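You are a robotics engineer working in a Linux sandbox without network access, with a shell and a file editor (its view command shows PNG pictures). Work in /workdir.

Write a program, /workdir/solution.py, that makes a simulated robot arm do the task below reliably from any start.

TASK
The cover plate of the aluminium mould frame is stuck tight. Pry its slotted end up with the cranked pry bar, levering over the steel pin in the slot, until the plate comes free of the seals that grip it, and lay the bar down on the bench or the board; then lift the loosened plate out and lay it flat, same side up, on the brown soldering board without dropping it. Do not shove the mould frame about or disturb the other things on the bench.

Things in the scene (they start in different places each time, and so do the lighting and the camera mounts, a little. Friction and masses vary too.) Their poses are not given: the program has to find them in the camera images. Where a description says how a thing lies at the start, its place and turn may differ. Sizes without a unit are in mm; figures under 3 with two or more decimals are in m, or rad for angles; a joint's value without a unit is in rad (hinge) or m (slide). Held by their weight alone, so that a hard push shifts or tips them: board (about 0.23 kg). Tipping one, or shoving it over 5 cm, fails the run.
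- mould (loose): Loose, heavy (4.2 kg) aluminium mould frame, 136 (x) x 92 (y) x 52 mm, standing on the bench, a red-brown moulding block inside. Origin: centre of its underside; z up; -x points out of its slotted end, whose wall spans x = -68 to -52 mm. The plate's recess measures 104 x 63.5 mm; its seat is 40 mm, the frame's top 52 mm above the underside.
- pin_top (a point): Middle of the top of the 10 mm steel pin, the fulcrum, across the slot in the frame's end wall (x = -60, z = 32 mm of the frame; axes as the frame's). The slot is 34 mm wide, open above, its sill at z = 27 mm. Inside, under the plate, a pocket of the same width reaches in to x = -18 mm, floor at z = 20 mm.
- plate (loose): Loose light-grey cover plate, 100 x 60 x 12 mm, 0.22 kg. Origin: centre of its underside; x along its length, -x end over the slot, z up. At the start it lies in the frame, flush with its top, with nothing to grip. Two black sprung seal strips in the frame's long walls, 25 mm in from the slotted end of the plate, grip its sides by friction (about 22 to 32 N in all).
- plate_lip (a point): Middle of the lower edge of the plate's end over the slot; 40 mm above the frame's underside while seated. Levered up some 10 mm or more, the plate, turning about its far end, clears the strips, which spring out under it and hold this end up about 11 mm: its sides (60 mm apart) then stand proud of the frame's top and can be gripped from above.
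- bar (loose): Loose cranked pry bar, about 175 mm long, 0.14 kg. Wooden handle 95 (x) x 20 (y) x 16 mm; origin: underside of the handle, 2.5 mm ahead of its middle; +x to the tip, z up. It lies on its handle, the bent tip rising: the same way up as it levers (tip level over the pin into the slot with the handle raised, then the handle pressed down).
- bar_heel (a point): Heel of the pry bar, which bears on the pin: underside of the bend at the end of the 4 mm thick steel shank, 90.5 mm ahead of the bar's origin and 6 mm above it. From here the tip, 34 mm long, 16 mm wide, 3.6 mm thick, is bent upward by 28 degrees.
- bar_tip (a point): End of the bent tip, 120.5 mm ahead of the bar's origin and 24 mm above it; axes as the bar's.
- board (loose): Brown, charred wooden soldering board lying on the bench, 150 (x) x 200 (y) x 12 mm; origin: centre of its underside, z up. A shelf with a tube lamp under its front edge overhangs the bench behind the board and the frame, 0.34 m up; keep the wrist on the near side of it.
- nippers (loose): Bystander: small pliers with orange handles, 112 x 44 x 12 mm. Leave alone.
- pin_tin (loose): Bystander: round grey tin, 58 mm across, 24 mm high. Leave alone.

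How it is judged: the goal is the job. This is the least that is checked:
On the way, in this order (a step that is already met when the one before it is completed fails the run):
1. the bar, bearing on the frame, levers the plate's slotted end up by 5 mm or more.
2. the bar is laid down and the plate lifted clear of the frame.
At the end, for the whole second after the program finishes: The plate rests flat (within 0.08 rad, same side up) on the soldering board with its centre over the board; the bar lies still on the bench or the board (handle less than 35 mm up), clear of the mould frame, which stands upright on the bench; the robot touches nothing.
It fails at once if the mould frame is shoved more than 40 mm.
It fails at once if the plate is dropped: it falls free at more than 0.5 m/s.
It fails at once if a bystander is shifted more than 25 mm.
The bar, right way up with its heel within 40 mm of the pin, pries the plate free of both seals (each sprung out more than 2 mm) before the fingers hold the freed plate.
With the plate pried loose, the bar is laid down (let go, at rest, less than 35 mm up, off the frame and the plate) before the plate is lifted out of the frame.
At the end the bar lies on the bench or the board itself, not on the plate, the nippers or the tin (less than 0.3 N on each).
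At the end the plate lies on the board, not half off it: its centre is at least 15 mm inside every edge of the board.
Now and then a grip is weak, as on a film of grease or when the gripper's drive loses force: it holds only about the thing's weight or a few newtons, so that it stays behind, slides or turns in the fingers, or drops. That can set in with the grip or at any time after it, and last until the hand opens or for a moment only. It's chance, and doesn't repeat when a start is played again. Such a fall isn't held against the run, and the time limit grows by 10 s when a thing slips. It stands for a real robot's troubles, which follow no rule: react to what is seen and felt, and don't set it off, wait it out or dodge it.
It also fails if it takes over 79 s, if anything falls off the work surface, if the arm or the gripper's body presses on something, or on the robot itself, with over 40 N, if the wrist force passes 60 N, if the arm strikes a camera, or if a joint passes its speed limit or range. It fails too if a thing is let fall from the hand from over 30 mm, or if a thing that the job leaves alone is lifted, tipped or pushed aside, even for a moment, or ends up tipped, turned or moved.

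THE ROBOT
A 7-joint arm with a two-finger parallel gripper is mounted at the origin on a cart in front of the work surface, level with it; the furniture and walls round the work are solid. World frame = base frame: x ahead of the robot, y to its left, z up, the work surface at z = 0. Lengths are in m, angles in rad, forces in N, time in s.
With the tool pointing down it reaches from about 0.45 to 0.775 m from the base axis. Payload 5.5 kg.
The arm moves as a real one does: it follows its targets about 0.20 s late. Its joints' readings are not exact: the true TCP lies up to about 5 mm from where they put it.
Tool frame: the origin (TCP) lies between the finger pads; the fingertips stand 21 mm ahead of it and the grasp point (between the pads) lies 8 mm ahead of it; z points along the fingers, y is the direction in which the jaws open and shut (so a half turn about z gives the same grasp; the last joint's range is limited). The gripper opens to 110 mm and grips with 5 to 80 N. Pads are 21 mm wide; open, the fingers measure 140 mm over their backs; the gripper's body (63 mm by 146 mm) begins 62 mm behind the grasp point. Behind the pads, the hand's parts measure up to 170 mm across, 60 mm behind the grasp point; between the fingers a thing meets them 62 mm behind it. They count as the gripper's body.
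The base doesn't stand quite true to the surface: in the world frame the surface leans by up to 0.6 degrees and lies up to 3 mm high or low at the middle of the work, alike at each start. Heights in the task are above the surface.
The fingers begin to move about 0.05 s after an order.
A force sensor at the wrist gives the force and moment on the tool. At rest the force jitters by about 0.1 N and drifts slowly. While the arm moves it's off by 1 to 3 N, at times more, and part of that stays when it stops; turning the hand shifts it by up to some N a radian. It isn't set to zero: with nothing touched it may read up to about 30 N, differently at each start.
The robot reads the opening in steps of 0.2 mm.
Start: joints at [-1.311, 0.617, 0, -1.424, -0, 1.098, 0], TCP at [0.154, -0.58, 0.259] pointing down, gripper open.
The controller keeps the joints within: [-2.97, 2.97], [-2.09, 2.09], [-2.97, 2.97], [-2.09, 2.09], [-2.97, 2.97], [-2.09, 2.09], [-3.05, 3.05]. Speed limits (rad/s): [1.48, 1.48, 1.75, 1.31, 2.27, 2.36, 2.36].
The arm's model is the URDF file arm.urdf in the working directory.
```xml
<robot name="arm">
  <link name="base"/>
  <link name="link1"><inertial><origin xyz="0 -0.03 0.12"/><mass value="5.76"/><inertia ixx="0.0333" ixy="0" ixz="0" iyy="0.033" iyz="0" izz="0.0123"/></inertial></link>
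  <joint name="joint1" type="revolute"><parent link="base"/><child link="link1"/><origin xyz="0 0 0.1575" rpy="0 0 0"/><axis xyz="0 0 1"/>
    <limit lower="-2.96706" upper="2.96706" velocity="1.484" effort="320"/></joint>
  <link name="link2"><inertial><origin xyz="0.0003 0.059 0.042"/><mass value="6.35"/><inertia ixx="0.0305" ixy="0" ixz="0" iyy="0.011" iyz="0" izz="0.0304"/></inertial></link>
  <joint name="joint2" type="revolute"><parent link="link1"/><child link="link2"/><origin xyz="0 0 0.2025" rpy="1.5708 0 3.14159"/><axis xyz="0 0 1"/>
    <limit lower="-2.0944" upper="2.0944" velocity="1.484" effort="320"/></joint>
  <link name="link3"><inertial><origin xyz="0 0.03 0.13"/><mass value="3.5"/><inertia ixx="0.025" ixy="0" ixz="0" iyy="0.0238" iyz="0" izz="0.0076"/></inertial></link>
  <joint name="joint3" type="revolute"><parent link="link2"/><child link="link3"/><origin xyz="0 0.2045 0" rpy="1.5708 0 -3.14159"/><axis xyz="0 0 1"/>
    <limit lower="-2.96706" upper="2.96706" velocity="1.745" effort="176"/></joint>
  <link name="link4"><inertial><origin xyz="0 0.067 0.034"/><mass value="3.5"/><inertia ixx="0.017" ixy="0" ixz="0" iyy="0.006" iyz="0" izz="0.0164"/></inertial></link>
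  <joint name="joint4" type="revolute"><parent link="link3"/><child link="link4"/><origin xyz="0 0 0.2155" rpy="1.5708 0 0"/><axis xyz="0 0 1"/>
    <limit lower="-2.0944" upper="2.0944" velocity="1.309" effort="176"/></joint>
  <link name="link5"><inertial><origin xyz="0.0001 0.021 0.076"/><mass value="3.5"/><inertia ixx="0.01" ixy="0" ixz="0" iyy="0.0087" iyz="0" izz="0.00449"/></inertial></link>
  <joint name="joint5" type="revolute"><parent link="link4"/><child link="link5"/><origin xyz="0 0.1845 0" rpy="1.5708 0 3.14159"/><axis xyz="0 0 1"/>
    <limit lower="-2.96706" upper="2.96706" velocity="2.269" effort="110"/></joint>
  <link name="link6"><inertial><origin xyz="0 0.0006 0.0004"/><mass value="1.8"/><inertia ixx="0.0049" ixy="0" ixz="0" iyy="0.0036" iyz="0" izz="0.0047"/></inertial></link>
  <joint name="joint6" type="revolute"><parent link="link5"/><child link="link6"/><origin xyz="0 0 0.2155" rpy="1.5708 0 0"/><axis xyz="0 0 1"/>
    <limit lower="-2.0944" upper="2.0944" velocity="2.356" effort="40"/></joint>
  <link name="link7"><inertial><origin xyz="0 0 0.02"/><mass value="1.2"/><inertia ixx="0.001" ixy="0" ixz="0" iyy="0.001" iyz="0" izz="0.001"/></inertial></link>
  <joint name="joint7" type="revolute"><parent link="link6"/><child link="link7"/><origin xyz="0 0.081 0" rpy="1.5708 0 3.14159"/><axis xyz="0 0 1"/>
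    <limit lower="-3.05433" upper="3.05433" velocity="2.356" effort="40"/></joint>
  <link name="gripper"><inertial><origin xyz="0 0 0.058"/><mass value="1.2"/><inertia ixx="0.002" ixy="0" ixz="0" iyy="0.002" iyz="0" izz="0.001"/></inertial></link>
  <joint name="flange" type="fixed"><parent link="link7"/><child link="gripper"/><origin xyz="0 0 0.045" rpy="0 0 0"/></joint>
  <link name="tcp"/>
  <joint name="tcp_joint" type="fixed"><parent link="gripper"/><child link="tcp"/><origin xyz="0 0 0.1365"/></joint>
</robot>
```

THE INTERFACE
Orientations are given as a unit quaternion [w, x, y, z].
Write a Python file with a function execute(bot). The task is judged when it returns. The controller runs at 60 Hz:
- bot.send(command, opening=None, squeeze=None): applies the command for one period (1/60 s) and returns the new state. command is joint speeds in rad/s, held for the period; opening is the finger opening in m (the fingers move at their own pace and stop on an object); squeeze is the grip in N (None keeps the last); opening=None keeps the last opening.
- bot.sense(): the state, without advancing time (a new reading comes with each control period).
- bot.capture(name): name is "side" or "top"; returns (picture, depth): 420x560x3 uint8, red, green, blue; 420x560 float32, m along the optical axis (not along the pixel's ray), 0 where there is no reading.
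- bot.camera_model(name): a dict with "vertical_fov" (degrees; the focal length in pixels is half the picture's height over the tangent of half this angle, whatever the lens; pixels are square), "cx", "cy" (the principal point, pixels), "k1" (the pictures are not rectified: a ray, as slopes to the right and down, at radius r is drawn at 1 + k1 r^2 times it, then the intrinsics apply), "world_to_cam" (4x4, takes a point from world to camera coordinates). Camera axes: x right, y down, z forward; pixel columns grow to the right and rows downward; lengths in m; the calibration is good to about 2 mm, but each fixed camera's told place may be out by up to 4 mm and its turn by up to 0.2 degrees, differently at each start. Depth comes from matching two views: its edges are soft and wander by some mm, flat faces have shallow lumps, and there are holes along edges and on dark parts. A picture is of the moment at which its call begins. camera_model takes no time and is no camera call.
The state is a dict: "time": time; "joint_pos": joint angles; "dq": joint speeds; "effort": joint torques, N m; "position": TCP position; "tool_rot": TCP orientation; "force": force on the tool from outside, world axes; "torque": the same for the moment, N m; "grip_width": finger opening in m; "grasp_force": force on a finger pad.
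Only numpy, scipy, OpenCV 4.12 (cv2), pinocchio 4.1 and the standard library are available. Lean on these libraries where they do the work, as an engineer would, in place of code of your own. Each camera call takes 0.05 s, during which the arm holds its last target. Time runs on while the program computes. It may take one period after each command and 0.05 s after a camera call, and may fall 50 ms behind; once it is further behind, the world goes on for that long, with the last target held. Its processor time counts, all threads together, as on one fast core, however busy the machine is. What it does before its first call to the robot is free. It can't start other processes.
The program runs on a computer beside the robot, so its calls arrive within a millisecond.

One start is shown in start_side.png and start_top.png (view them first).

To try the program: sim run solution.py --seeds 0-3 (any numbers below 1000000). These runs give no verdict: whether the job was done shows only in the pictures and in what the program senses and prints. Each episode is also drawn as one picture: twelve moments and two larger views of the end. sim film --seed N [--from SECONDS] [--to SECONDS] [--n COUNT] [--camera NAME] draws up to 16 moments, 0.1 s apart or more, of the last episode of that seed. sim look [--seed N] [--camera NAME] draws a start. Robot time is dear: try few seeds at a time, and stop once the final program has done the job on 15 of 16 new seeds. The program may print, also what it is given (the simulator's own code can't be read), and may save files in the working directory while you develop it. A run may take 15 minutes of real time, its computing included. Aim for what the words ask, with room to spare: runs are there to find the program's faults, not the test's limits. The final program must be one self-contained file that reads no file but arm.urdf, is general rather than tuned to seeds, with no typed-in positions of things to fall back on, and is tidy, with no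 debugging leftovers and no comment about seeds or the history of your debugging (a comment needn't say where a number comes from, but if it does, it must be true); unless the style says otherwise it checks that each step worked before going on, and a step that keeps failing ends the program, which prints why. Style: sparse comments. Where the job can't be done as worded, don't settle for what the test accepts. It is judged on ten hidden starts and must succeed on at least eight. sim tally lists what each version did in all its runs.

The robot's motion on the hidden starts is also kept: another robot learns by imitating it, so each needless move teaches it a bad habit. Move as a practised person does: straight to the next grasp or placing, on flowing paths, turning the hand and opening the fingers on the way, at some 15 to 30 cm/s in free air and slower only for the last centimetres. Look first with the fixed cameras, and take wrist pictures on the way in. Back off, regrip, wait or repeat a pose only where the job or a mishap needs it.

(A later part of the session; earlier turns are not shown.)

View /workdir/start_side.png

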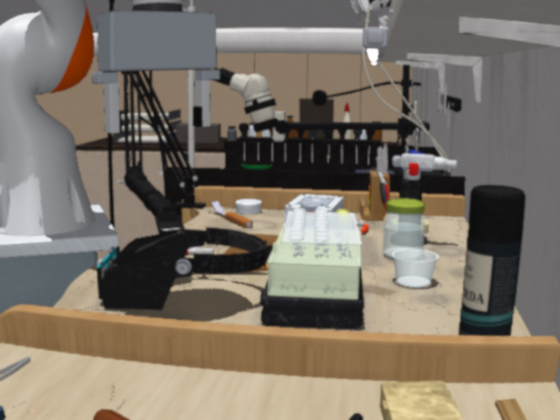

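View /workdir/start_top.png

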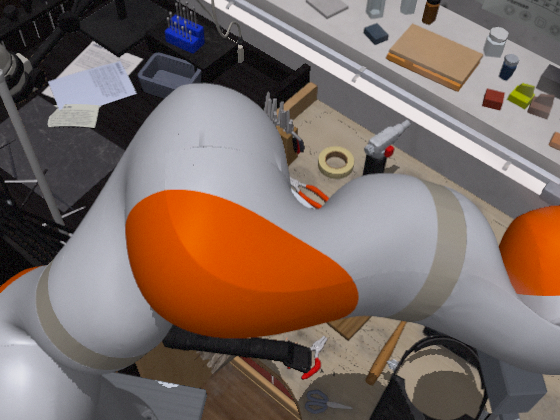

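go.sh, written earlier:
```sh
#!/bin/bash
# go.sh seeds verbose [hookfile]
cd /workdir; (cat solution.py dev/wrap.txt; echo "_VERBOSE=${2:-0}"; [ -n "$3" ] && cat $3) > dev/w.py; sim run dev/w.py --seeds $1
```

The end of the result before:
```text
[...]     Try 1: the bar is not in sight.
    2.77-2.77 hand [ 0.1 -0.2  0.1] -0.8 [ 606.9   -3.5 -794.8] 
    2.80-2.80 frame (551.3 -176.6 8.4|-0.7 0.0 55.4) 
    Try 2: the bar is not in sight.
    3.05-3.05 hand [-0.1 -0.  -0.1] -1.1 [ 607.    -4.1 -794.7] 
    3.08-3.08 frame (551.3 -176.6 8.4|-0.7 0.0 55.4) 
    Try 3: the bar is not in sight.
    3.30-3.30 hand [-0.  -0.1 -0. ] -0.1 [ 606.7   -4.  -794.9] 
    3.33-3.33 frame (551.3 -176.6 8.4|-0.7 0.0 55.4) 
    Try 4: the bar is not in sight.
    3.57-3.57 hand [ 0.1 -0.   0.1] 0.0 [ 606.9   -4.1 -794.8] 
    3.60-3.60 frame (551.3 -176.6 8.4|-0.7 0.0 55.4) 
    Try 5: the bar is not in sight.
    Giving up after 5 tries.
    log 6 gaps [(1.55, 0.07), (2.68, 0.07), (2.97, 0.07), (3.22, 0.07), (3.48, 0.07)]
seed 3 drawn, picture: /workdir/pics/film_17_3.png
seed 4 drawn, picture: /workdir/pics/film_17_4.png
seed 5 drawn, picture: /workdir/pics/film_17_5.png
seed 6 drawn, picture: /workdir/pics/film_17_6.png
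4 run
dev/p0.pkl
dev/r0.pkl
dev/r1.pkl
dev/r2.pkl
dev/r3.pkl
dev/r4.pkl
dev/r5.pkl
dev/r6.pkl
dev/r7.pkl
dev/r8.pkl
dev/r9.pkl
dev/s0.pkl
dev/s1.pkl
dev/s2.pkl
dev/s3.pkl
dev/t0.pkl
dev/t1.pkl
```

```bash
cd /workdir; cat > dev/a13.py <<'E'
import sys;sys.path.insert(0,'/workdir')
from solution import *
import pickle
np.set_printoptions(precision=2,suppress=True,linewidth=200)
ims=[]
for f,t in ((6,2),(7,10.5),(9,10.5)):
    log,pics,ev=pickle.load(open(f'dev/r{f}.pkl','rb'))
    p=[p for p in pics if p[0]['time']>t][0];v=View(Camera(p[1]),*p[2:])
    ims.append(cv2.resize(p[2][130:350,160:460,::-1],None,fx=3,fy=3,interpolation=cv2.INTER_CUBIC))
    if f==6:
        ims.append(cv2.resize(cv2.applyColorMap(np.clip(v.redness*300+60,0,255).astype(np.uint8),cv2.COLORMAP_TURBO)[130:350,160:460],None,fx=3,fy=3,interpolation=0))
        for b in v.handle_blobs(20):print(len(b),b.mean(0),np.percentile(sample(v.redness,b),[5,50,95]),np.percentile(sample(v.yellowness,b),[5,50,95]))
    else:
        fr=pin.SE3([e[3] for e in ev if e[2]=='frame'][0]);M=np.array([l[1]['torque']@fr.rotation[:,1] for l in log if l[2]=='lever']);print(M[3::3]-M[:-3:3])
cv2.imwrite('dev/o.png',np.vstack([np.hstack(ims[:2]),np.hstack(ims[2:])]))
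E
python3 dev/a13.py
```

View /workdir/dev/o.png

```text
314 [265.25 256.13] [0.26 0.28 0.29] [0.33 0.38 0.4 ]
152 [376.35 349.8 ] [0.25 0.26 0.27] [0.39 0.41 0.45]
[-0.02 -0.08  0.    0.03  0.02  0.06  0.03  0.02  0.   -0.01  0.    0.02  0.02  0.03  0.03  0.02  0.04  0.02 -0.08 -0.08 -0.01  0.03 -0.    0.02  0.03  0.01  0.04  0.01  0.01  0.03  0.03  0.01  0.01
  0.01  0.02  0.37 -0.05  0.05  0.02  0.02 -0.    0.    0.04  0.02  0.04  0.02  0.03  0.03  0.02  0.01  0.02  0.01  0.02 -0.  ]
[-0.01 -0.02  0.04  0.03  0.04  0.03  0.01  0.05 -0.    0.03  0.01  0.03  0.03  0.03  0.01  0.02  0.03  0.03 -0.18 -0.31  0.13  0.   -0.01  0.03 -0.02 -0.03 -0.01 -0.03 -0.02 -0.01 -0.05  0.06  0.15
  0.11  0.29  0.24 -0.09 -0.01  0.03 -0.    0.02  0.03  0.03  0.04  0.03  0.02  0.03  0.03  0.05  0.04  0.02  0.01  0.02 -0.  ]
```

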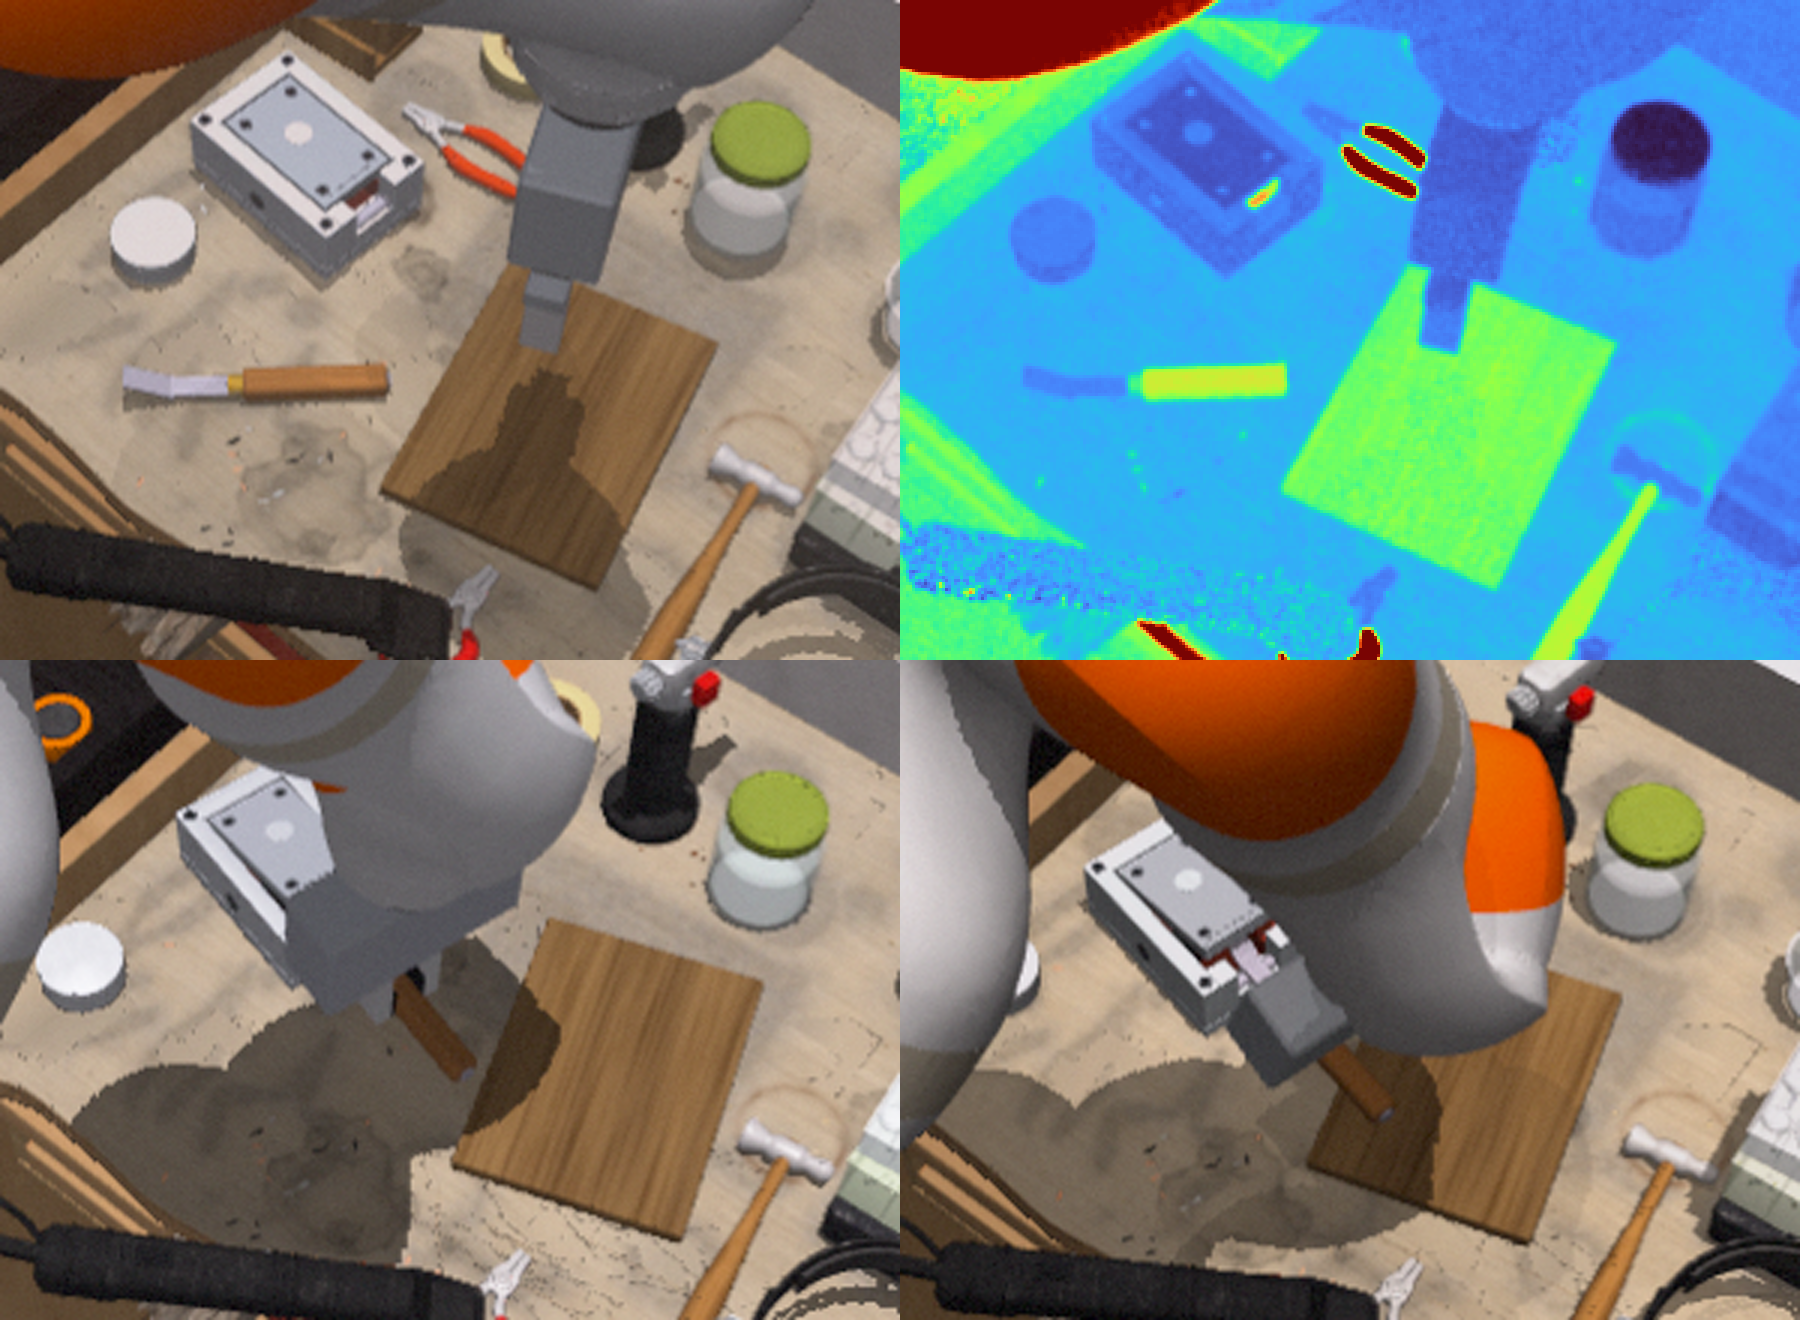

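```bash
cd /workdir; PYTHONPATH=dev python3 - <<'E'
from ed import *
rep("        self.orange = np.clip((self.redness - 0.2) / 0.08, 0, 1)\n","")
rep("(cv2.blur(self.grey, (5, 5)) > 0.5)","(cv2.blur(self.grey, (5, 5)) > 0.25)")
between("        brown = (abs(cv2.blur","        for pixels in blobs(brown",'''        brown = (abs(cv2.blur(self.redness, (3, 3)) - 0.24) < 0.16) & (abs(self.height - BOARD_TOP) < 0.012)
        brown = cv2.morphologyEx(np.uint8(brown & self.in_reach), cv2.MORPH_OPEN, np.ones((15, 15)))
''')
rep("self.fit_bar(guess, guess,","self.fit_bar(pixels, guess, guess,")
rep("            return self.fit_bar(rough, frame * seated * HEEL.inverse(), (0.002, 0.002, 3e-4, 1e-3, 0.2, 0.02)), \"slot\"","            guess = frame * seated * HEEL.inverse()\n            return self.fit_bar(pixels, rough, guess, (0.002, 0.002, 3e-4, 1e-3, 0.2, 0.02)), \"slot\"")
rep("self.fit_bar(rough, rough,","self.fit_bar(pixels, rough, rough,")
between("    def handle_blobs","    def handle(self)",'''    def wooden_blobs(self):
        low = self.in_reach & (abs(self.height - 0.06) < 0.066)
        for level in np.arange(0.3, 0.13, -0.025):
            for pixels in blobs(low & (self.redness > level) & (self.redness < 0.55), 150):
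                if np.median(sample(self.redness, pixels)) > level + 0.05:
                    yield pixels

''')
rep("for pixels in self.handle_blobs(150):","for pixels in self.wooden_blobs():")
rep("def fit_bar(self, pose,","def fit_bar(self, handle, pose,")
rep("        parts = []\n        for corners, inside, rear, front in ((HANDLE, self.orange,","        wood = np.clip(1.3 - abs(self.redness - float(np.median(sample(self.redness, handle)))) / 0.09, 0, 1)\n        parts = []\n        for corners, inside, rear, front in ((HANDLE, wood,")
between("        cap = self.camera.project(apply(bar, grid([-0.05]","    def plate_is_at",'''        project = self.camera.project
        spine = project(apply(bar, grid(np.linspace(-0.036, -0.024, 7), [0], [0.008])))
        back = unit(spine[0] - spine[-1])
        side = np.array([back[1], -back[0]])
        half = 0.44 * np.ptp(project(apply(bar, HANDLE)) @ side)
        cap = project(apply(bar, grid([-0.05], (-0.004, 0.004), (0.004, 0.012))))
        end = spine[0] + back * ((cap - spine[0]) @ back).min() + np.outer((-1, 0, 1), side)
        tone = np.median(sample(self.redness, spine))
        for border, out in ((spine + half * side, 3 * side), (spine - half * side, -3 * side), (end, 3.5 * back)):
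            inner, outer = (np.median(abs(sample(self.redness, p) - tone)) for p in (border - out, border + out))
            if inner > 0.4 * tone or outer < inner + 0.02:
                return False
        return True

''')
between("        spots = grid(np.linspace(-0.035","\n\nclass Arm",'''        spots = grid(np.linspace(-0.035, 0, 8), np.linspace(-0.018, 0.018, 8), [FRAME_TOP + 0.008])
        pixels = self.camera.project(apply(frame, spots))
        pixels = pixels[sample(cv2.dilate(self.height, np.ones((5, 5))), pixels) < FRAME_TOP + 0.022]
        if len(pixels) < 20:
            return None
        x, _, z = apply(frame.inverse(), self.points(pixels)).T
        return np.median((z - FRAME_TOP) * 0.1 / (0.05 - x))
''')
save()
E
python3 - <<'E'
s=open('/workdir/dev/a12.py').read()
s=s[:s.index("        px=cam.project")]
s=s.replace("('4',(5.8,14.9))","('4',(5.8,14.9)),('7',(5,13)),('8',(5,13)),('9',(5,13))")
open('/workdir/dev/a12.py','w').write(s)
E
python3 dev/a12.py
cat > dev/a14.py <<'E'
import sys;sys.path.insert(0,'/workdir')
from solution import *
import pickle,time
np.set_printoptions(precision=1,suppress=True,linewidth=200)
S=lambda p:"(%.1f %.1f %.1f|%.1f)"%(*(p.translation*1e3),heading(p)/DEG)
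for f in sys.argv[1:]:
    log,pics,ev=pickle.load(open(f'dev/r{f}.pkl','rb'))
    p=[p for p in pics if p[0]['time']>1][0];cam=Camera(p[1]);v=View(cam,*p[2:]);fr=v.frame();t=time.process_time();b,lie=v.bar(fr);t=time.process_time()-t;bo=v.board()
    px,rough=v.handle();at=lambda im,T,P:np.median(sample(im,cam.project(apply(T,P))))
    ry=v.redness+v.yellowness;s=p[0];T=pin.SE3(pin.Quaternion(*s['tool_rot']).matrix(),s['position'])
    rise=[View(cam,*q[2:],v.bench).plate_rise(fr) for q in pics if [l[2] for l in log if l[1]['time']<=q[0]['time']][-1:]==['lever'] and Camera(q[1]).origin[2]>1][-1:]
    tz=[l[1]['position'] for l in log if l[2]=='take_plate' and l[1]['grasp_force']>0][:1]
    M=np.array([l[1]['torque']@fr.rotation[:,1] for l in log if l[2]=='lever'])[75:]
    print(f,S(fr),S(b),S(bo),lie,'%.3fs tone %.2f h %.1f ferr %.2f board %.2f grey fr %.2f pl %.2f hand %.2f'%(t,np.median(sample(v.redness,px)),1e3*np.median(sample(v.height,px)),at(v.yellowness,b,[[.049,0,.01]])-np.median(sample(v.yellowness,px)),at(v.redness,bo,grid((-.03,0,.03),(0,.02,.05),[.012])),at(ry,fr,grid((-.03,0,.03),(-.039,.039),[.052])),at(ry,fr,grid((-.02,0,.03),(-.015,.015),[.052])),at(ry,T,grid((-.01,0,.01),(.073,),[-.08,-.1]))),'rise',[r and round(r*1e3,1) for r in rise],'snap %.2f'%(M[3:]-M[:-3]).max(initial=0),'touch',np.array(tz)*1e3)
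E
OMP_NUM_THREADS=1 python3 dev/a14.py 2 3 4 6 7 8 9
```

```text
5 5.3 True [0.0247202  0.         0.02459587]
    [[1, 1, 1, 1, 1, 1, 1, 1, 1], [0, 1, 1, 1, 1, 1, 1, 0, 0], [0, 1, 1, 1, 1, 1, 1, 1, 0]]
5 10.4 True [0.0247202  0.         0.02459587]
    [[0, 0, 1, 1, 1, 1, 1, 1, 1], [1, 1, 1, 1, 1, 1, 1, 1, 1], [1, 1, 1, 1, 1, 1, 1, 1, 1]]
3 5.8 True [0.01141476 0.         0.02551887]
    [[0, 1, 1, 1, 1, 1, 1, 1, 1], [0, 1, 1, 1, 1, 1, 1, 0, 0], [0, 1, 1, 1, 1, 1, 1, 0, 0]]
3 13.7 True [0.01141476 0.         0.02551887]
    [[0, 0, 1, 1, 1, 1, 1, 1, 1], [1, 1, 1, 1, 1, 1, 1, 1, 1], [1, 1, 1, 1, 1, 1, 1, 1, 1]]
4 5.8 True [0.01434226 0.         0.02423179]
    [[0, 1, 1, 1, 1, 1, 1, 1, 1], [0, 0, 0, 1, 1, 1, 1, 1, 1], [0, 0, 0, 1, 1, 1, 1, 1, 0]]
4 14.9 True [0.01434226 0.         0.02423179]
    [[0, 0, 1, 1, 1, 1, 1, 1, 1], [1, 1, 1, 1, 1, 1, 1, 1, 0], [1, 1, 1, 1, 1, 1, 1, 1, 0]]
7 5 True [0.02471005 0.         0.02463563]
    [[1, 1, 1, 1, 1, 1, 1, 1, 1], [0, 1, 1, 1, 1, 1, 1, 0, 0], [0, 1, 1, 1, 1, 1, 1, 1, 0]]
7 13 True [0.02471005 0.         0.02463563]
    [[0, 0, 1, 1, 1, 1, 1, 1, 1], [1, 1, 1, 1, 1, 1, 1, 1, 1], [1, 1, 1, 1, 1, 1, 1, 1, 1]]
8 5 True [0.02568093 0.         0.02339609]
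    [[0, 0, 0, 1, 1, 1, 1, 1, 1], [0, 0, 0, 0, 1, 1, 1, 1, 1], [0, 0, 0, 0, 1, 1, 1, 1, 0]]
8 13 True [0.02568093 0.         0.02339609]
    [[0, 0, 1, 1, 1, 1, 1, 1, 1], [1, 1, 1, 1, 1, 1, 1, 1, 0], [1, 1, 1, 1, 1, 1, 1, 1, 0]]
9 5 True [0.02015565 0.         0.02792685]
    [[0, 1, 1, 1, 1, 1, 1, 1, 1], [1, 1, 1, 1, 1, 1, 1, 1, 1], [1, 1, 1, 1, 1, 1, 1, 1, 0]]
9 13 True [0.02015565 0.         0.02792685]
    [[0, 0, 1, 1, 1, 1, 1, 1, 1], [1, 1, 1, 1, 1, 1, 1, 1, 1], [1, 1, 1, 1, 1, 1, 1, 1, 1]]
2 (542.1 -204.7 7.3|61.4) (397.3 -190.1 6.6|92.0) (415.9 -391.8 7.8|68.6) flat 0.013s tone 0.34 h 12.5 ferr 0.41 board 0.19 grey fr -0.25 pl -0.32 hand -0.25 rise [] snap 0.32 touch [[ 537.7 -211.5   76.7]]
3 (515.7 -138.6 2.3|69.9) (385.8 -215.7 1.8|94.1) (410.4 -375.8 2.7|64.8) flat 0.011s tone 0.38 h 11.2 ferr 0.33 board 0.19 grey fr -0.29 pl -0.32 hand -0.26 rise [np.float64(13.5)] snap 0.62 touch [[ 517.6 -151.    76. ]]
4 (506.7 -186.6 8.6|13.9) (383.2 -188.2 7.5|82.1) (420.2 -385.6 8.8|69.7) flat 0.013s tone 0.32 h 12.5 ferr 0.43 board 0.19 grey fr -0.29 pl -0.33 hand -0.25 rise [None] snap 0.40 touch [[ 495.5 -186.4   76.1]]
6 (551.3 -176.6 8.4|55.4) (393.1 -214.8 7.2|105.1) (397.0 -370.6 8.4|74.4) flat 0.014s tone 0.28 h 12.4 ferr 0.34 board 0.18 grey fr -0.20 pl -0.32 hand -0.24 rise [] snap 0.00 touch []
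7 (530.9 -161.0 4.8|45.5) (392.1 -217.6 4.7|93.6) (417.5 -391.9 6.8|79.5) flat 0.012s tone 0.31 h 10.3 ferr 0.38 board 0.18 grey fr -0.28 pl -0.32 hand -0.25 rise [np.float64(15.9)] snap 0.37 touch [[ 534.4 -156.6   76.1]]
8 (514.5 -165.5 -3.3|18.6) (394.0 -194.8 -3.5|92.1) (415.4 -381.4 -2.4|61.8) flat 0.014s tone 0.34 h 12.2 ferr 0.52 board 0.20 grey fr -0.25 pl -0.33 hand -0.26 rise [None] snap 0.89 touch [[ 519.  -162.8   76.1]]
9 (513.2 -179.3 -2.4|46.2) (377.3 -171.5 -3.2|84.9) (419.3 -372.0 -1.8|75.9) flat 0.012s tone 0.33 h 12.6 ferr 0.42 board 0.20 grey fr -0.30 pl -0.33 hand -0.26 rise [np.float64(15.9)] snap 0.53 touch [[ 514.7 -177.5   76.2]]
```

```bash
cd /workdir; PYTHONPATH=dev python3 - <<'E'
from ed import *
rep("grid([-0.05], (-0.004, 0.004), (0.004, 0.012))","grid([-0.05], (-0.005, 0.005), (0.003, 0.013))")
rep("(end, 3.5 * back)","(end, 4.5 * back)")
rep("(abs(np.subtract(moments[3:], moments[:-3])) > 0.15)","(np.subtract(moments[3:], moments[:-3]) > 0.15)")
rep("creep = 0.003 if","creep = 0.0035 if")
rep('''        grasp = bar * self.grip
''','''        grasp = bar * self.grip
        lowest = apply(grasp, fingertips(0, self.gape))[:, 2].min() - arm.offset[2]
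        grasp = shift(z=max(0, FLOOR - lowest)) * grasp
''')
rep("FINGER_THICK = 0.015\n","FINGER_THICK = 0.015\nFLOOR = 0.005  # the fingertips stay above this in the arm's own frame\n")
rep('''        self.bar_laid = False
        if not arm.grasp''','''        else:
            self.look(register=True)
        self.bar_laid = False
        if not arm.grasp''')
rep('''        self.look(register=lie == "flat")
''','''        if not unsure:
            self.look(register=True)
''')
save()
E
cat > dev/mc.py <<'E'
import sys;sys.path.insert(0,'/workdir')
import solution as S_
from solution import *
import pickle,collections,time
np.set_printoptions(precision=3,suppress=True,linewidth=200)
d=pickle.load(open('dev/s0.pkl','rb'))
class B:
    def __init__(s):
        s.q=d['tops'][0][0]['joint_pos'].copy();s.h=[s.q]*4;s.x=s.q.copy();s.y=s.q.copy();s.w=.11;s.t=0;s.job=None;s.rec=[];s.stage=''
    def sense(s):return dict(joint_pos=s.y.copy(),force=np.zeros(3),torque=np.zeros(3),grip_width=s.w,grasp_force=25,time=s.t)
    def camera_model(s,n):return d['tops'][0][1][0]
    def capture(s,n):return d['tops'][0][1][1:]
    def send(s,v,opening=None,squeeze=None):
        s.q=s.q+v*DT;s.h=s.h[1:]+[s.q];s.x+=(s.h[0]-s.x)*DT/(.091+DT);s.y+=(s.x-s.y)*DT/(.051+DT);s.t+=DT
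        if opening is not None:s.w=opening or s.job.span
        s.rec.append((s.stage,s.y.copy(),s.w,opening==0,s.job.grip));return s.sense()
class V:
    def __init__(s,f,b,o):s.frame=lambda:f;s.bar=lambda _:(b,'flat');s.board=lambda:o
    bar_is_at=plate_is_at=lambda s,p:True
    plate_rise=lambda s,p:.015
def td(self,depth,speed,force):
    self.move([shift(z=-(.002 if self.bot.stage=='insert_bar' else .0035))*self.target],speed=.01);return True
Arm.touch_down=td
for n in 'take_bar insert_bar lever withdraw_bar lay_bar take_plate lay_plate'.split():
    def w(f,n):
        def g(s,*a,**k):s.bot.stage=n;return f(s,*a,**k)
        return g
    setattr(Job,n,w(getattr(Job,n),n))
def sd(P,lo,hi):
    q=np.maximum(np.array(lo)*1e-3-P,P-np.array(hi)*1e-3);return (np.linalg.norm(np.maximum(q,0),axis=1)+np.minimum(q.max(1),0)).min()
BP=np.vstack([grid(np.linspace(-.05,.045,12),(-.01,.01),(0,)),grid(np.linspace(.05,.09,8),(-.008,.008),(.006,)),apply(BLADE,grid(np.linspace(0,.035,15),(-.008,.008),(0,.0036)))])
PP=grid(np.linspace(-.05,.05,11),np.linspace(-.03,.03,5),[0])
rng=np.random.default_rng(int(sys.argv[1]));worst=collections.defaultdict(list);fails=0;N=int(sys.argv[2]);leans=[]
for it in range(N):
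    u=rng.uniform;p=[u(.50,.56),u(-.21,-.135),u(8,75),u(.372,.402),u(-.225,-.165),u(75,108)]
    f=shift(p[0],p[1],.003)*turn('z',p[2]*DEG);b=shift(p[3],p[4],.002)*turn('z',p[5]*DEG);o=shift(u(.395,.425),u(-.395,-.37),.003)*turn('z',u(58,80)*DEG)
    if sd(apply(f.actInv(b),BP),(-68,-46,0),(68,46,52))<.012:continue
    bot=B();j=Job(bot);bot.job=j
    def look(register=False):j.bench=shift(z=.002);j.ranges=[0];j.arm.coast(2);return V(f,b,o)
    j.look=look
    try:j.work(True)
    except Trouble as e:print('FAIL',np.array(p),bot.stage,e);fails+=1;continue
    m=collections.defaultdict(lambda:9)
    for st,q,w,held,g in bot.rec[::2]:
        T=j.arm.fk(q);m['shelf']=min(m['shelf'],cdist([j.arm.data.oMi[6].translation],j.shelf).min());m['j4']=min(m['j4'],2.0944+q[3]);m['j6']=min(m['j6'],q[5]);L=f.actInv(T)
        F=apply(L,fingertips(w,w));k=st+':fingers'
        if st!='take_plate' or abs(L.translation[:2]).max()>.006:m[k]=min(m[k],sd(F,(-68,-46,0),(68,46,52)))
        if st=='take_plate' and not held:
            m['fingers-plate']=min(m['fingers-plate'],sd(apply(PLATE_PROPPED.inverse(),F),(-50,-30,0),(50,30,12)))
        if st in('take_plate','take_bar') and not held:
            k=st+':fingers-bar';m[k]=min(m[k],sd(apply(b.actInv(f),F),(-50,-10,0),(50,10,16)))
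        if held and 'plate' not in st:
            P=apply(L*g.inverse(),BP);k=st+':bar';lean=g
            m[k]=min(m[k],sd(P,(-68,17,0),(68,46,52)),sd(P,(-68,-46,0),(68,-17,52)),sd(P,(-68,-46,0),(-52,46,27)))
            if st=='insert_bar':m['tip-plate']=min(m['tip-plate'],sd(P,(-50,-30,40),(50,30,52)))
            if st=='insert_bar' and P[:,0].max()<-.035:m['tip-pin']=min(m['tip-pin'],np.hypot(P[:,0]+.06,P[:,2]-.027)[abs(P[:,1])<.02].min(initial=1)-.005)
            if st in('lay_bar','withdraw_bar') and P[:,0].max()<-.045:m['out-plate']=min(m['out-plate'],sd(apply(PLATE_PROPPED.inverse(),P),(-50,-30,0),(50,30,12)))
            if st=='lever':m['handle z']=min(m['handle z'],P[:,2].min())
        if held and st=='lay_plate':m['plate-frame']=min(m['plate-frame'],sd(apply(L*g.inverse(),PP),(-68,-46,0),(68,46,52)))
    leans.append((round(pitch(lean)/DEG),round((lean*shift(z=FINGERTIP)).translation[0]*1e3)))
    for k in m:worst[k].append((m[k],p))
for k,v in worst.items():v.sort();print('%-26s'%k,np.percentile([a for a,_ in v],[0,5,50])*1e3,np.array(v[0][1]))
print(fails,'fails of',fails+len(leans),collections.Counter(leans))
E
OMP_NUM_THREADS=1 python3 dev/mc.py 0 200
```

```text
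FAIL [ 0.518 -0.178  9.897  0.376 -0.185 96.357] take_bar there is no way to grip the bar
FAIL [  0.504  -0.147  12.468   0.382  -0.199 106.88 ] take_bar there is no way to grip the bar
FAIL [ 0.516 -0.14   9.691  0.378 -0.21  99.159] take_bar there is no way to grip the bar
FAIL [ 0.515 -0.135 10.536  0.375 -0.196 98.725] take_bar there is no way to grip the bar
FAIL [  0.502  -0.157  15.236   0.373  -0.186 106.956] take_bar there is no way to grip the bar
FAIL [ 0.502 -0.139 22.144  0.375 -0.189 97.145] take_bar there is no way to grip the bar
shelf                      [ 85.474  90.457 119.988] [  0.556  -0.169  69.748   0.382  -0.179 100.203]
j4                         [14.413 36.605 81.555] [ 0.507 -0.146 25.295  0.379 -0.179 99.993]
j6                         [249.955 312.407 399.077] [  0.553  -0.143  11.234   0.378  -0.187 101.032]
:fingers                   [163.047 169.559 187.647] [ 0.509 -0.209 37.071  0.395 -0.188 85.697]
take_bar:fingers           [-2.346  3.379 38.191] [  0.501  -0.174  20.242   0.401  -0.171 106.702]
take_bar:fingers-bar       [9.398 9.519 9.681] [ 0.502 -0.155 49.163  0.373 -0.182 75.528]
take_bar:bar               [13.013 23.781 59.937] [  0.501  -0.188  34.85    0.401  -0.221 100.783]
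insert_bar:fingers         [ 1.739 13.021 37.579] [  0.501  -0.174  20.242   0.401  -0.171 106.702]
insert_bar:bar             [4.853 4.853 4.933] [ 0.523 -0.168 74.047  0.385 -0.174 77.684]
tip-plate                  [2.952 2.959 3.04 ] [ 0.51  -0.149  9.515  0.383 -0.197 82.145]
tip-pin                    [1.943 1.953 1.958] [ 0.537 -0.14  12.127  0.388 -0.212 98.174]
lever:fingers              [37.287 37.289 38.249] [ 0.552 -0.209 21.008  0.401 -0.19  79.347]
lever:bar                  [4.001 4.008 4.022] [ 0.556 -0.149  8.183  0.398 -0.223 99.079]
handle z                   [18.037 18.038 18.053] [  0.553  -0.143  11.234   0.378  -0.187 101.032]
withdraw_bar:fingers       [44.031 44.104 44.286] [  0.553  -0.143  11.234   0.378  -0.187 101.032]
withdraw_bar:bar           [4.022 4.023 4.024] [ 0.539 -0.191 70.597  0.385 -0.179 91.531]
lay_bar:fingers            [ 2.039  5.848 35.912] [ 0.507 -0.182 42.048  0.392 -0.205 83.209]
lay_bar:bar                [6.048 6.652 8.109] [ 0.56  -0.151 40.531  0.385 -0.172 77.865]
out-plate                  [2.806 2.877 3.072] [ 0.508 -0.156 26.766  0.378 -0.173 93.626]
take_plate:fingers         [-4.122 -1.253 15.345] [ 0.505 -0.176 27.51   0.388 -0.174 80.922]
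fingers-plate              [0.223 4.142 9.11 ] [ 0.51  -0.167 43.905  0.392 -0.179 78.624]
take_plate:fingers-bar     [8.894 8.984 9.172] [  0.547  -0.188  11.775   0.379  -0.192 103.963]
lay_plate:fingers          [9.52  9.52  9.602] [  0.56   -0.204  55.385   0.399  -0.171 103.801]
plate-frame                [-2.297 -2.297 -2.28 ] [  0.56   -0.204  55.385   0.399  -0.171 103.801]
6 fails of 197 Counter({(-8, 26): 50, (-4, 26): 48, (0, 26): 40, (-12, 26): 24, (-16, 26): 19, (0, 11): 4, (4, 26): 3, (-4, 11): 1, (0, -29): 1, (4, -9): 1})
```

```bash
cd /workdir; PYTHONPATH=dev python3 - <<'E'
from ed import *
between("    def choose_grip","    def arc",'''    def choose_grip(self, bar, stages):
        """The easiest grip for all stages. Close to the base the hand may also have to cant the bar on its edge."""
        options = []
        for lean, back, roll in grid(np.arange(-16, 17, 4) * DEG, (0, 0.015, 0.035, 0.055), (0, -4 * DEG, 4 * DEG)):
            tips = shift(BAR_BALANCE - back, 0, 0.004 + PAD_HALF * abs(np.sin(lean)))
            options.append((2 * abs(lean) + 60 * back + 25 * abs(roll), tips * turn("y", lean) * shift(z=FINGERTIP) * DOWN,
                            shift(z=abs(roll) * HANDLE_WIDTH / 2) * turn("x", roll)))
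        least = np.inf
        for cost, grip, cant in sorted(options, key=lambda option: option[0]):
            if cost < least and self.clearance(apply(bar * grip, fingertips(HANDLE_WIDTH, self.gape))) > 0.001:
                lying = [pose * cant for pose in (bar, shift(z=0.06) * bar, self.bar_home)]
                cost += self.strain([pose * grip for pose in lying + stages])
                if cost < least:
                    least, self.grip, self.cant = cost, grip, cant
        if least == np.inf:
            raise Trouble("there is no way to grip the bar")

''')
rep('''        self.grip = self.choose_grip(bar, [*stages, self.bar_home])
''','''        self.choose_grip(bar, stages)
        bar = bar * self.cant
''')
rep("shift(z=hover) * self.bar_home * self.grip","shift(z=hover) * self.bar_home * self.cant * self.grip")
rep("        self.span = HANDLE_WIDTH\n        self.plate_free","        self.cant = shift()\n        self.span = HANDLE_WIDTH\n        self.plate_free")
rep("shift(z=0.1) * grasp, shift(z=unsure) * grasp]","shift(z=0.11) * grasp, shift(z=0.04) * grasp, shift(z=unsure) * grasp]")
rep("self.in_slot(-32, 0, 0)","self.in_slot(-30.5, 0, 0)")
rep("handle_angle(), -3, 7)","handle_angle(), -2, 7)")
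rep('''        if arm.move([at_height(arm.target, max(z, arm.target.translation[2])), at_height(hover, z), hover], watch):
''','''        rise = [at_height(arm.target, h) for h in (z - 0.06, z) if h > arm.target.translation[2]]
        if arm.move([*rise, at_height(hover, z), shift(z=0.015) * hover, hover], watch):
''')
save()
s=open('dev/mc.py').read()
s=s.replace("m['plate-frame']=min(m['plate-frame'],sd(apply(L*g.inverse(),PP),(-68,-46,0),(68,46,52)))","P=apply(L*g.inverse(),PP);m['plate-frame']=min(m['plate-frame'],sd(P,(-68,-46,0),(68,46,52)) if abs(L.translation[1])>.001 else 9)")
s=s.replace("m['shelf']=min(m['shelf'],","m[st+'shelf']=min(m[st+'shelf'],")
s+="n=j.shelf[:,:2]@[.86,-.51];o=np.argsort(n)[:12];print(np.c_[n[o],j.shelf[o]].T)\n"
open('dev/mc.py','w').write(s)
E
OMP_NUM_THREADS=1 python3 dev/mc.py 0 300; dev/go.sh 6 0; sim film --seed 6 --from 4.5 --to 12 --n 6 --camera side
```

```text
FAIL [ 0.518 -0.178  9.897  0.376 -0.185 96.357] lay_bar a pose is out of reach
FAIL [ 0.516 -0.14   9.691  0.378 -0.21  99.159] lay_bar a pose is out of reach
shelf                      [200.538 200.538 200.538] [  0.501  -0.188  34.85    0.401  -0.221 100.783]
j4                         [14.015 35.232 78.838] [  0.502  -0.157  15.236   0.373  -0.186 106.956]
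j6                         [254.748 325.712 400.718] [  0.538  -0.19   10.745   0.372  -0.176 105.121]
:fingers                   [163.047 169.741 187.532] [ 0.509 -0.209 37.071  0.395 -0.188 85.697]
take_barshelf              [179.874 200.722 200.743] [  0.554  -0.198  27.828   0.402  -0.222 102.664]
take_bar:fingers           [-0.069  4.911 40.504] [ 0.505 -0.176 27.51   0.388 -0.174 80.922]
take_bar:fingers-bar       [9.483 9.688 9.776] [ 0.515 -0.135 10.536  0.375 -0.196 98.725]
take_bar:bar               [13.015 23.497 58.641] [  0.501  -0.188  34.85    0.401  -0.221 100.783]
insert_barshelf            [ 93.99  107.052 129.908] [  0.56   -0.204  55.385   0.399  -0.171 103.801]
insert_bar:fingers         [ 1.788 13.381 37.577] [  0.501  -0.174  20.242   0.401  -0.171 106.702]
insert_bar:bar             [4.853 4.853 4.933] [  0.553  -0.193  49.754   0.375  -0.175 100.974]
tip-plate                  [2.953 2.962 3.042] [ 0.51  -0.154 52.565  0.396 -0.179 77.137]
tip-pin                    [1.943 1.953 1.96 ] [  0.553  -0.143  11.234   0.378  -0.187 101.032]
levershelf                 [ 81.912  96.194 130.1  ] [ 0.555 -0.192 71.461  0.388 -0.182 92.065]
lever:fingers              [37.286 37.287 38.249] [ 0.539 -0.158 47.28   0.375 -0.185 75.218]
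lever:bar                  [4.102 4.111 4.122] [  0.538  -0.19   10.745   0.372  -0.176 105.121]
handle z                   [20.482 20.483 20.505] [  0.538  -0.19   10.745   0.372  -0.176 105.121]
withdraw_barshelf          [ 79.936  96.007 168.955] [ 0.555 -0.192 71.461  0.388 -0.182 92.065]
withdraw_bar:fingers       [44.138 44.202 44.334] [ 0.531 -0.178 10.721  0.378 -0.168 80.365]
withdraw_bar:bar           [4.131 4.131 4.132] [ 0.523 -0.168 74.047  0.385 -0.174 77.684]
out-plate                  [2.855 2.937 3.111] [ 0.51  -0.147 38.092  0.389 -0.179 90.692]
lay_barshelf               [ 75.415  92.468 169.317] [ 0.555 -0.192 71.461  0.388 -0.182 92.065]
lay_bar:fingers            [ 2.036  6.726 35.903] [ 0.507 -0.182 42.048  0.392 -0.205 83.209]
lay_bar:bar                [5.278 6.527 8.108] [ 0.556 -0.181 50.094  0.377 -0.194 82.276]
take_plateshelf            [ 86.877  98.896 127.369] [  0.56   -0.204  55.385   0.399  -0.171 103.801]
take_plate:fingers         [ 0.602  4.754 21.641] [ 0.507 -0.182 42.048  0.392 -0.205 83.209]
fingers-plate              [1.53  6.501 9.851] [ 0.507 -0.169 21.862  0.396 -0.184 94.798]
take_plate:fingers-bar     [9.469 9.816 9.868] [ 0.515 -0.135 10.536  0.375 -0.196 98.725]
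lay_plateshelf             [ 85.796  97.838 121.158] [  0.56   -0.204  55.385   0.399  -0.171 103.801]
lay_plate:fingers          [9.52  9.52  9.602] [  0.559  -0.19   63.657   0.377  -0.19  106.628]
plate-frame                [ 7.379  8.665 12.642] [  0.524  -0.142  10.885   0.397  -0.2   102.384]
2 fails of 297 Counter({(-4, 26): 75, (-8, 26): 70, (0, 26): 63, (-12, 26): 42, (-16, 26): 31, (4, 26): 5, (0, 11): 4, (0, -29): 1, (4, -9): 1, (4, 11): 1, (-4, 11): 1, (0, -9): 1})
[[ 0.67   0.671  0.671  0.671  0.671  0.671  0.672  0.672  0.672  0.672  0.672  0.672]
 [ 0.67   0.668  0.666  0.631  0.68   0.645  0.663  0.509  0.67   0.66   0.473  0.632]
 [-0.185 -0.189 -0.193 -0.251 -0.169 -0.229 -0.198 -0.459 -0.187 -0.204 -0.52  -0.251]
 [ 0.361  0.361  0.361  0.363  0.361  0.363  0.359  0.361  0.363  0.36   0.367  0.364]]
seed 6: ran (24.04 s, 0.06 s of it while the program computed)
  peaks (forces smoothed over 0.04 s; joint_speed as a share of its limit): {'wrist_N': 12.9, 'joint_speed': 0.64}
  printed:
    1.63-1.63 hand [-0.7 -1.1 -0.5] -6.7 [ 604.6  -15.8 -796.4] 
    1.67-1.67 frame (551.3 -176.6 8.4|-0.7 0.0 55.4) 
    1.70-1.70 bar (393.1 -214.8 7.2|-0.4 0.6 105.1) flat 
    1.73-1.73 choose_grip  
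    3.48-3.48 hand [ 0.  -1.4 -0.2] 2.5 [ 517.5  121.9 -847. ] 
    3.75-3.75 hand [0.6 0.1 0.4] -0.5 [ 517.3  120.7 -847.2] 
    5.60-5.60 bar_is_at True 
    7.30-7.95 touch_down True heel (-58.3 0.0 32.2|-0.0 29.0 0.0)
    10.65-10.65 plate_rise 12.5 
    13.68-13.68 hand [-0.6 -0.1 -0.4] 1.4 [ 517.7  120.7 -847. ] 
    13.68-13.68 bar_is_at True 
    15.57-17.32 touch_down True (-1.4 0.1 71.2|-180.0 0.0 -0.0)
    20.00-21.15 touch_down True plate (0.0 -0.0 12.3|0.0 -0.0 -19.0)
    22.63-22.63 plate_is_at True 
    Done: the plate lies on the board and the bar on the bench.
    log 10 gaps [(1.55, 0.07), (3.4, 0.07), (3.67, 0.07), (5.52, 0.07), (10.57, 0.07), (13.6, 0.07), (22.55, 0.07)]
seed 6 drawn, picture: /workdir/pics/film_18_6.png
1 run
picture: /workdir/pics/part_2_6.png
```

View /workdir/pics/part_2_6.png

```bash
cd /workdir; python3 dev/a14.py 10; cat > dev/a15.py <<'E'
import sys;sys.path.insert(0,'/workdir')
from solution import *
import pickle
np.set_printoptions(precision=3,suppress=True,linewidth=200)
# wrist shape from depth, in link5 coordinates centred on the wrist
m=pin.buildModelFromUrdf('arm.urdf');D=m.createData();A=[]
for f in (3,4):
    log,pics,ev=pickle.load(open(f'dev/r{f}.pkl','rb'))
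    for s,mm,c,d in pics:
        cam=Camera(mm);ok=cv2.erode(np.uint8(d>0),np.ones((5,5)))>0;P=(cam.origin+cam.pixel_rays*d[...,None])[ok];pin.forwardKinematics(m,D,s['joint_pos'])
        P=P[P[:,:2]@[.86,-.51]<.65];L=apply(D.oMi[5].inverse(),P)-[0,0,.2155];A.append(L[np.linalg.norm(L,axis=1)<.16])
A=np.vstack(A);ims=[]
for i,j in((0,2),(1,2),(0,1)):
    B=A if j==2 else A[abs(A[:,2])<.03]
    H=np.histogram2d(B[:,j],B[:,i],160,[[-.16,.16]]*2)[0];im=cv2.cvtColor(cv2.resize(np.clip(np.log1p(H)*60,0,255).astype(np.uint8),None,fx=3,fy=3),cv2.COLOR_GRAY2BGR)
    for r in(.06,.08,.1):cv2.circle(im,(240,240),int(r*1500),(0,255,0))
    ims.append(im)
cv2.imwrite('dev/o.png',np.hstack(ims))
for f in (2,10):
    log=pickle.load(open(f'dev/r{f}.pkl','rb'))[0];o={}
    for c,s,st in log:
        pin.forwardKinematics(m,D,s['joint_pos']);w=D.oMi[6].translation;o[st]=min(o.get(st,(9,)),(round(.671-w[:2]@[.86,-.51],3),round(w[2],3),round(D.oMi[5].rotation[:,1]@[.86,-.51,0],2)))
    print(f,{k:np.array(v) for k,v in o.items()})
E
python3 dev/a15.py
```

View /workdir/dev/o.png

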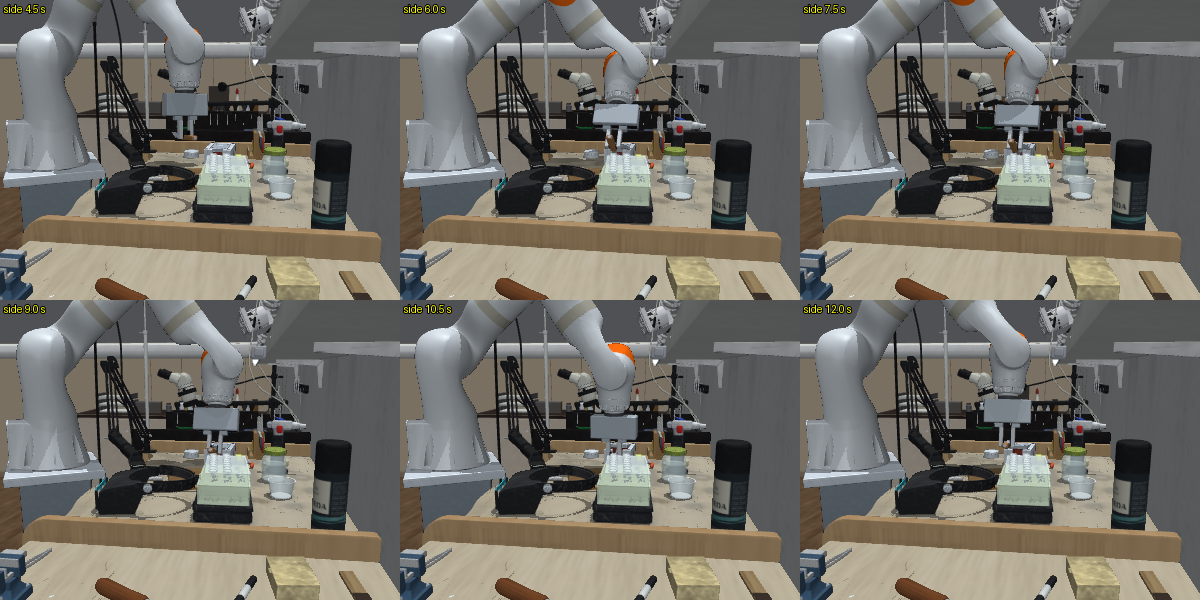

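```text
10 (551.3 -176.6 8.4|55.4) (393.1 -214.8 7.2|105.1) (397.0 -370.6 8.4|74.4) flat 0.014s tone 0.28 h 12.4 ferr 0.34 board 0.18 grey fr -0.20 pl -0.32 hand -0.24 rise [np.float64(12.5)] snap 0.09 touch [[ 553.9 -174.9   76.3]]
2 {'survey': array([ 0.15 ,  0.497, -0.24 ]), 'take_bar': array([ 0.155,  0.488, -0.19 ]), 'insert_bar': array([0.103, 0.317, 0.66 ]), 'lever': array([ 0.097,  0.313, -0.14 ]), 'lay_bar': array([ 0.097,  0.313, -0.14 ]), 'take_plate': array([0.102, 0.339, 0.17 ]), 'lay_plate': array([0.102, 0.34 , 0.17 ])}
10 {'survey': array([ 0.15 ,  0.497, -0.24 ]), '': array([ 0.155,  0.488, -0.18 ]), 'take_bar': array([ 0.156,  0.487, -0.17 ]), 'insert_bar': array([0.107, 0.311, 0.67 ]), 'lever': array([0.107, 0.314, 0.63 ]), 'withdraw_bar': array([0.115, 0.324, 0.19 ]), 'lay_bar': array([0.115, 0.328, 0.3  ]), 'take_plate': array([0.109, 0.339, 0.23 ]), 'lay_plate': array([0.109, 0.349, 0.23 ])}
```

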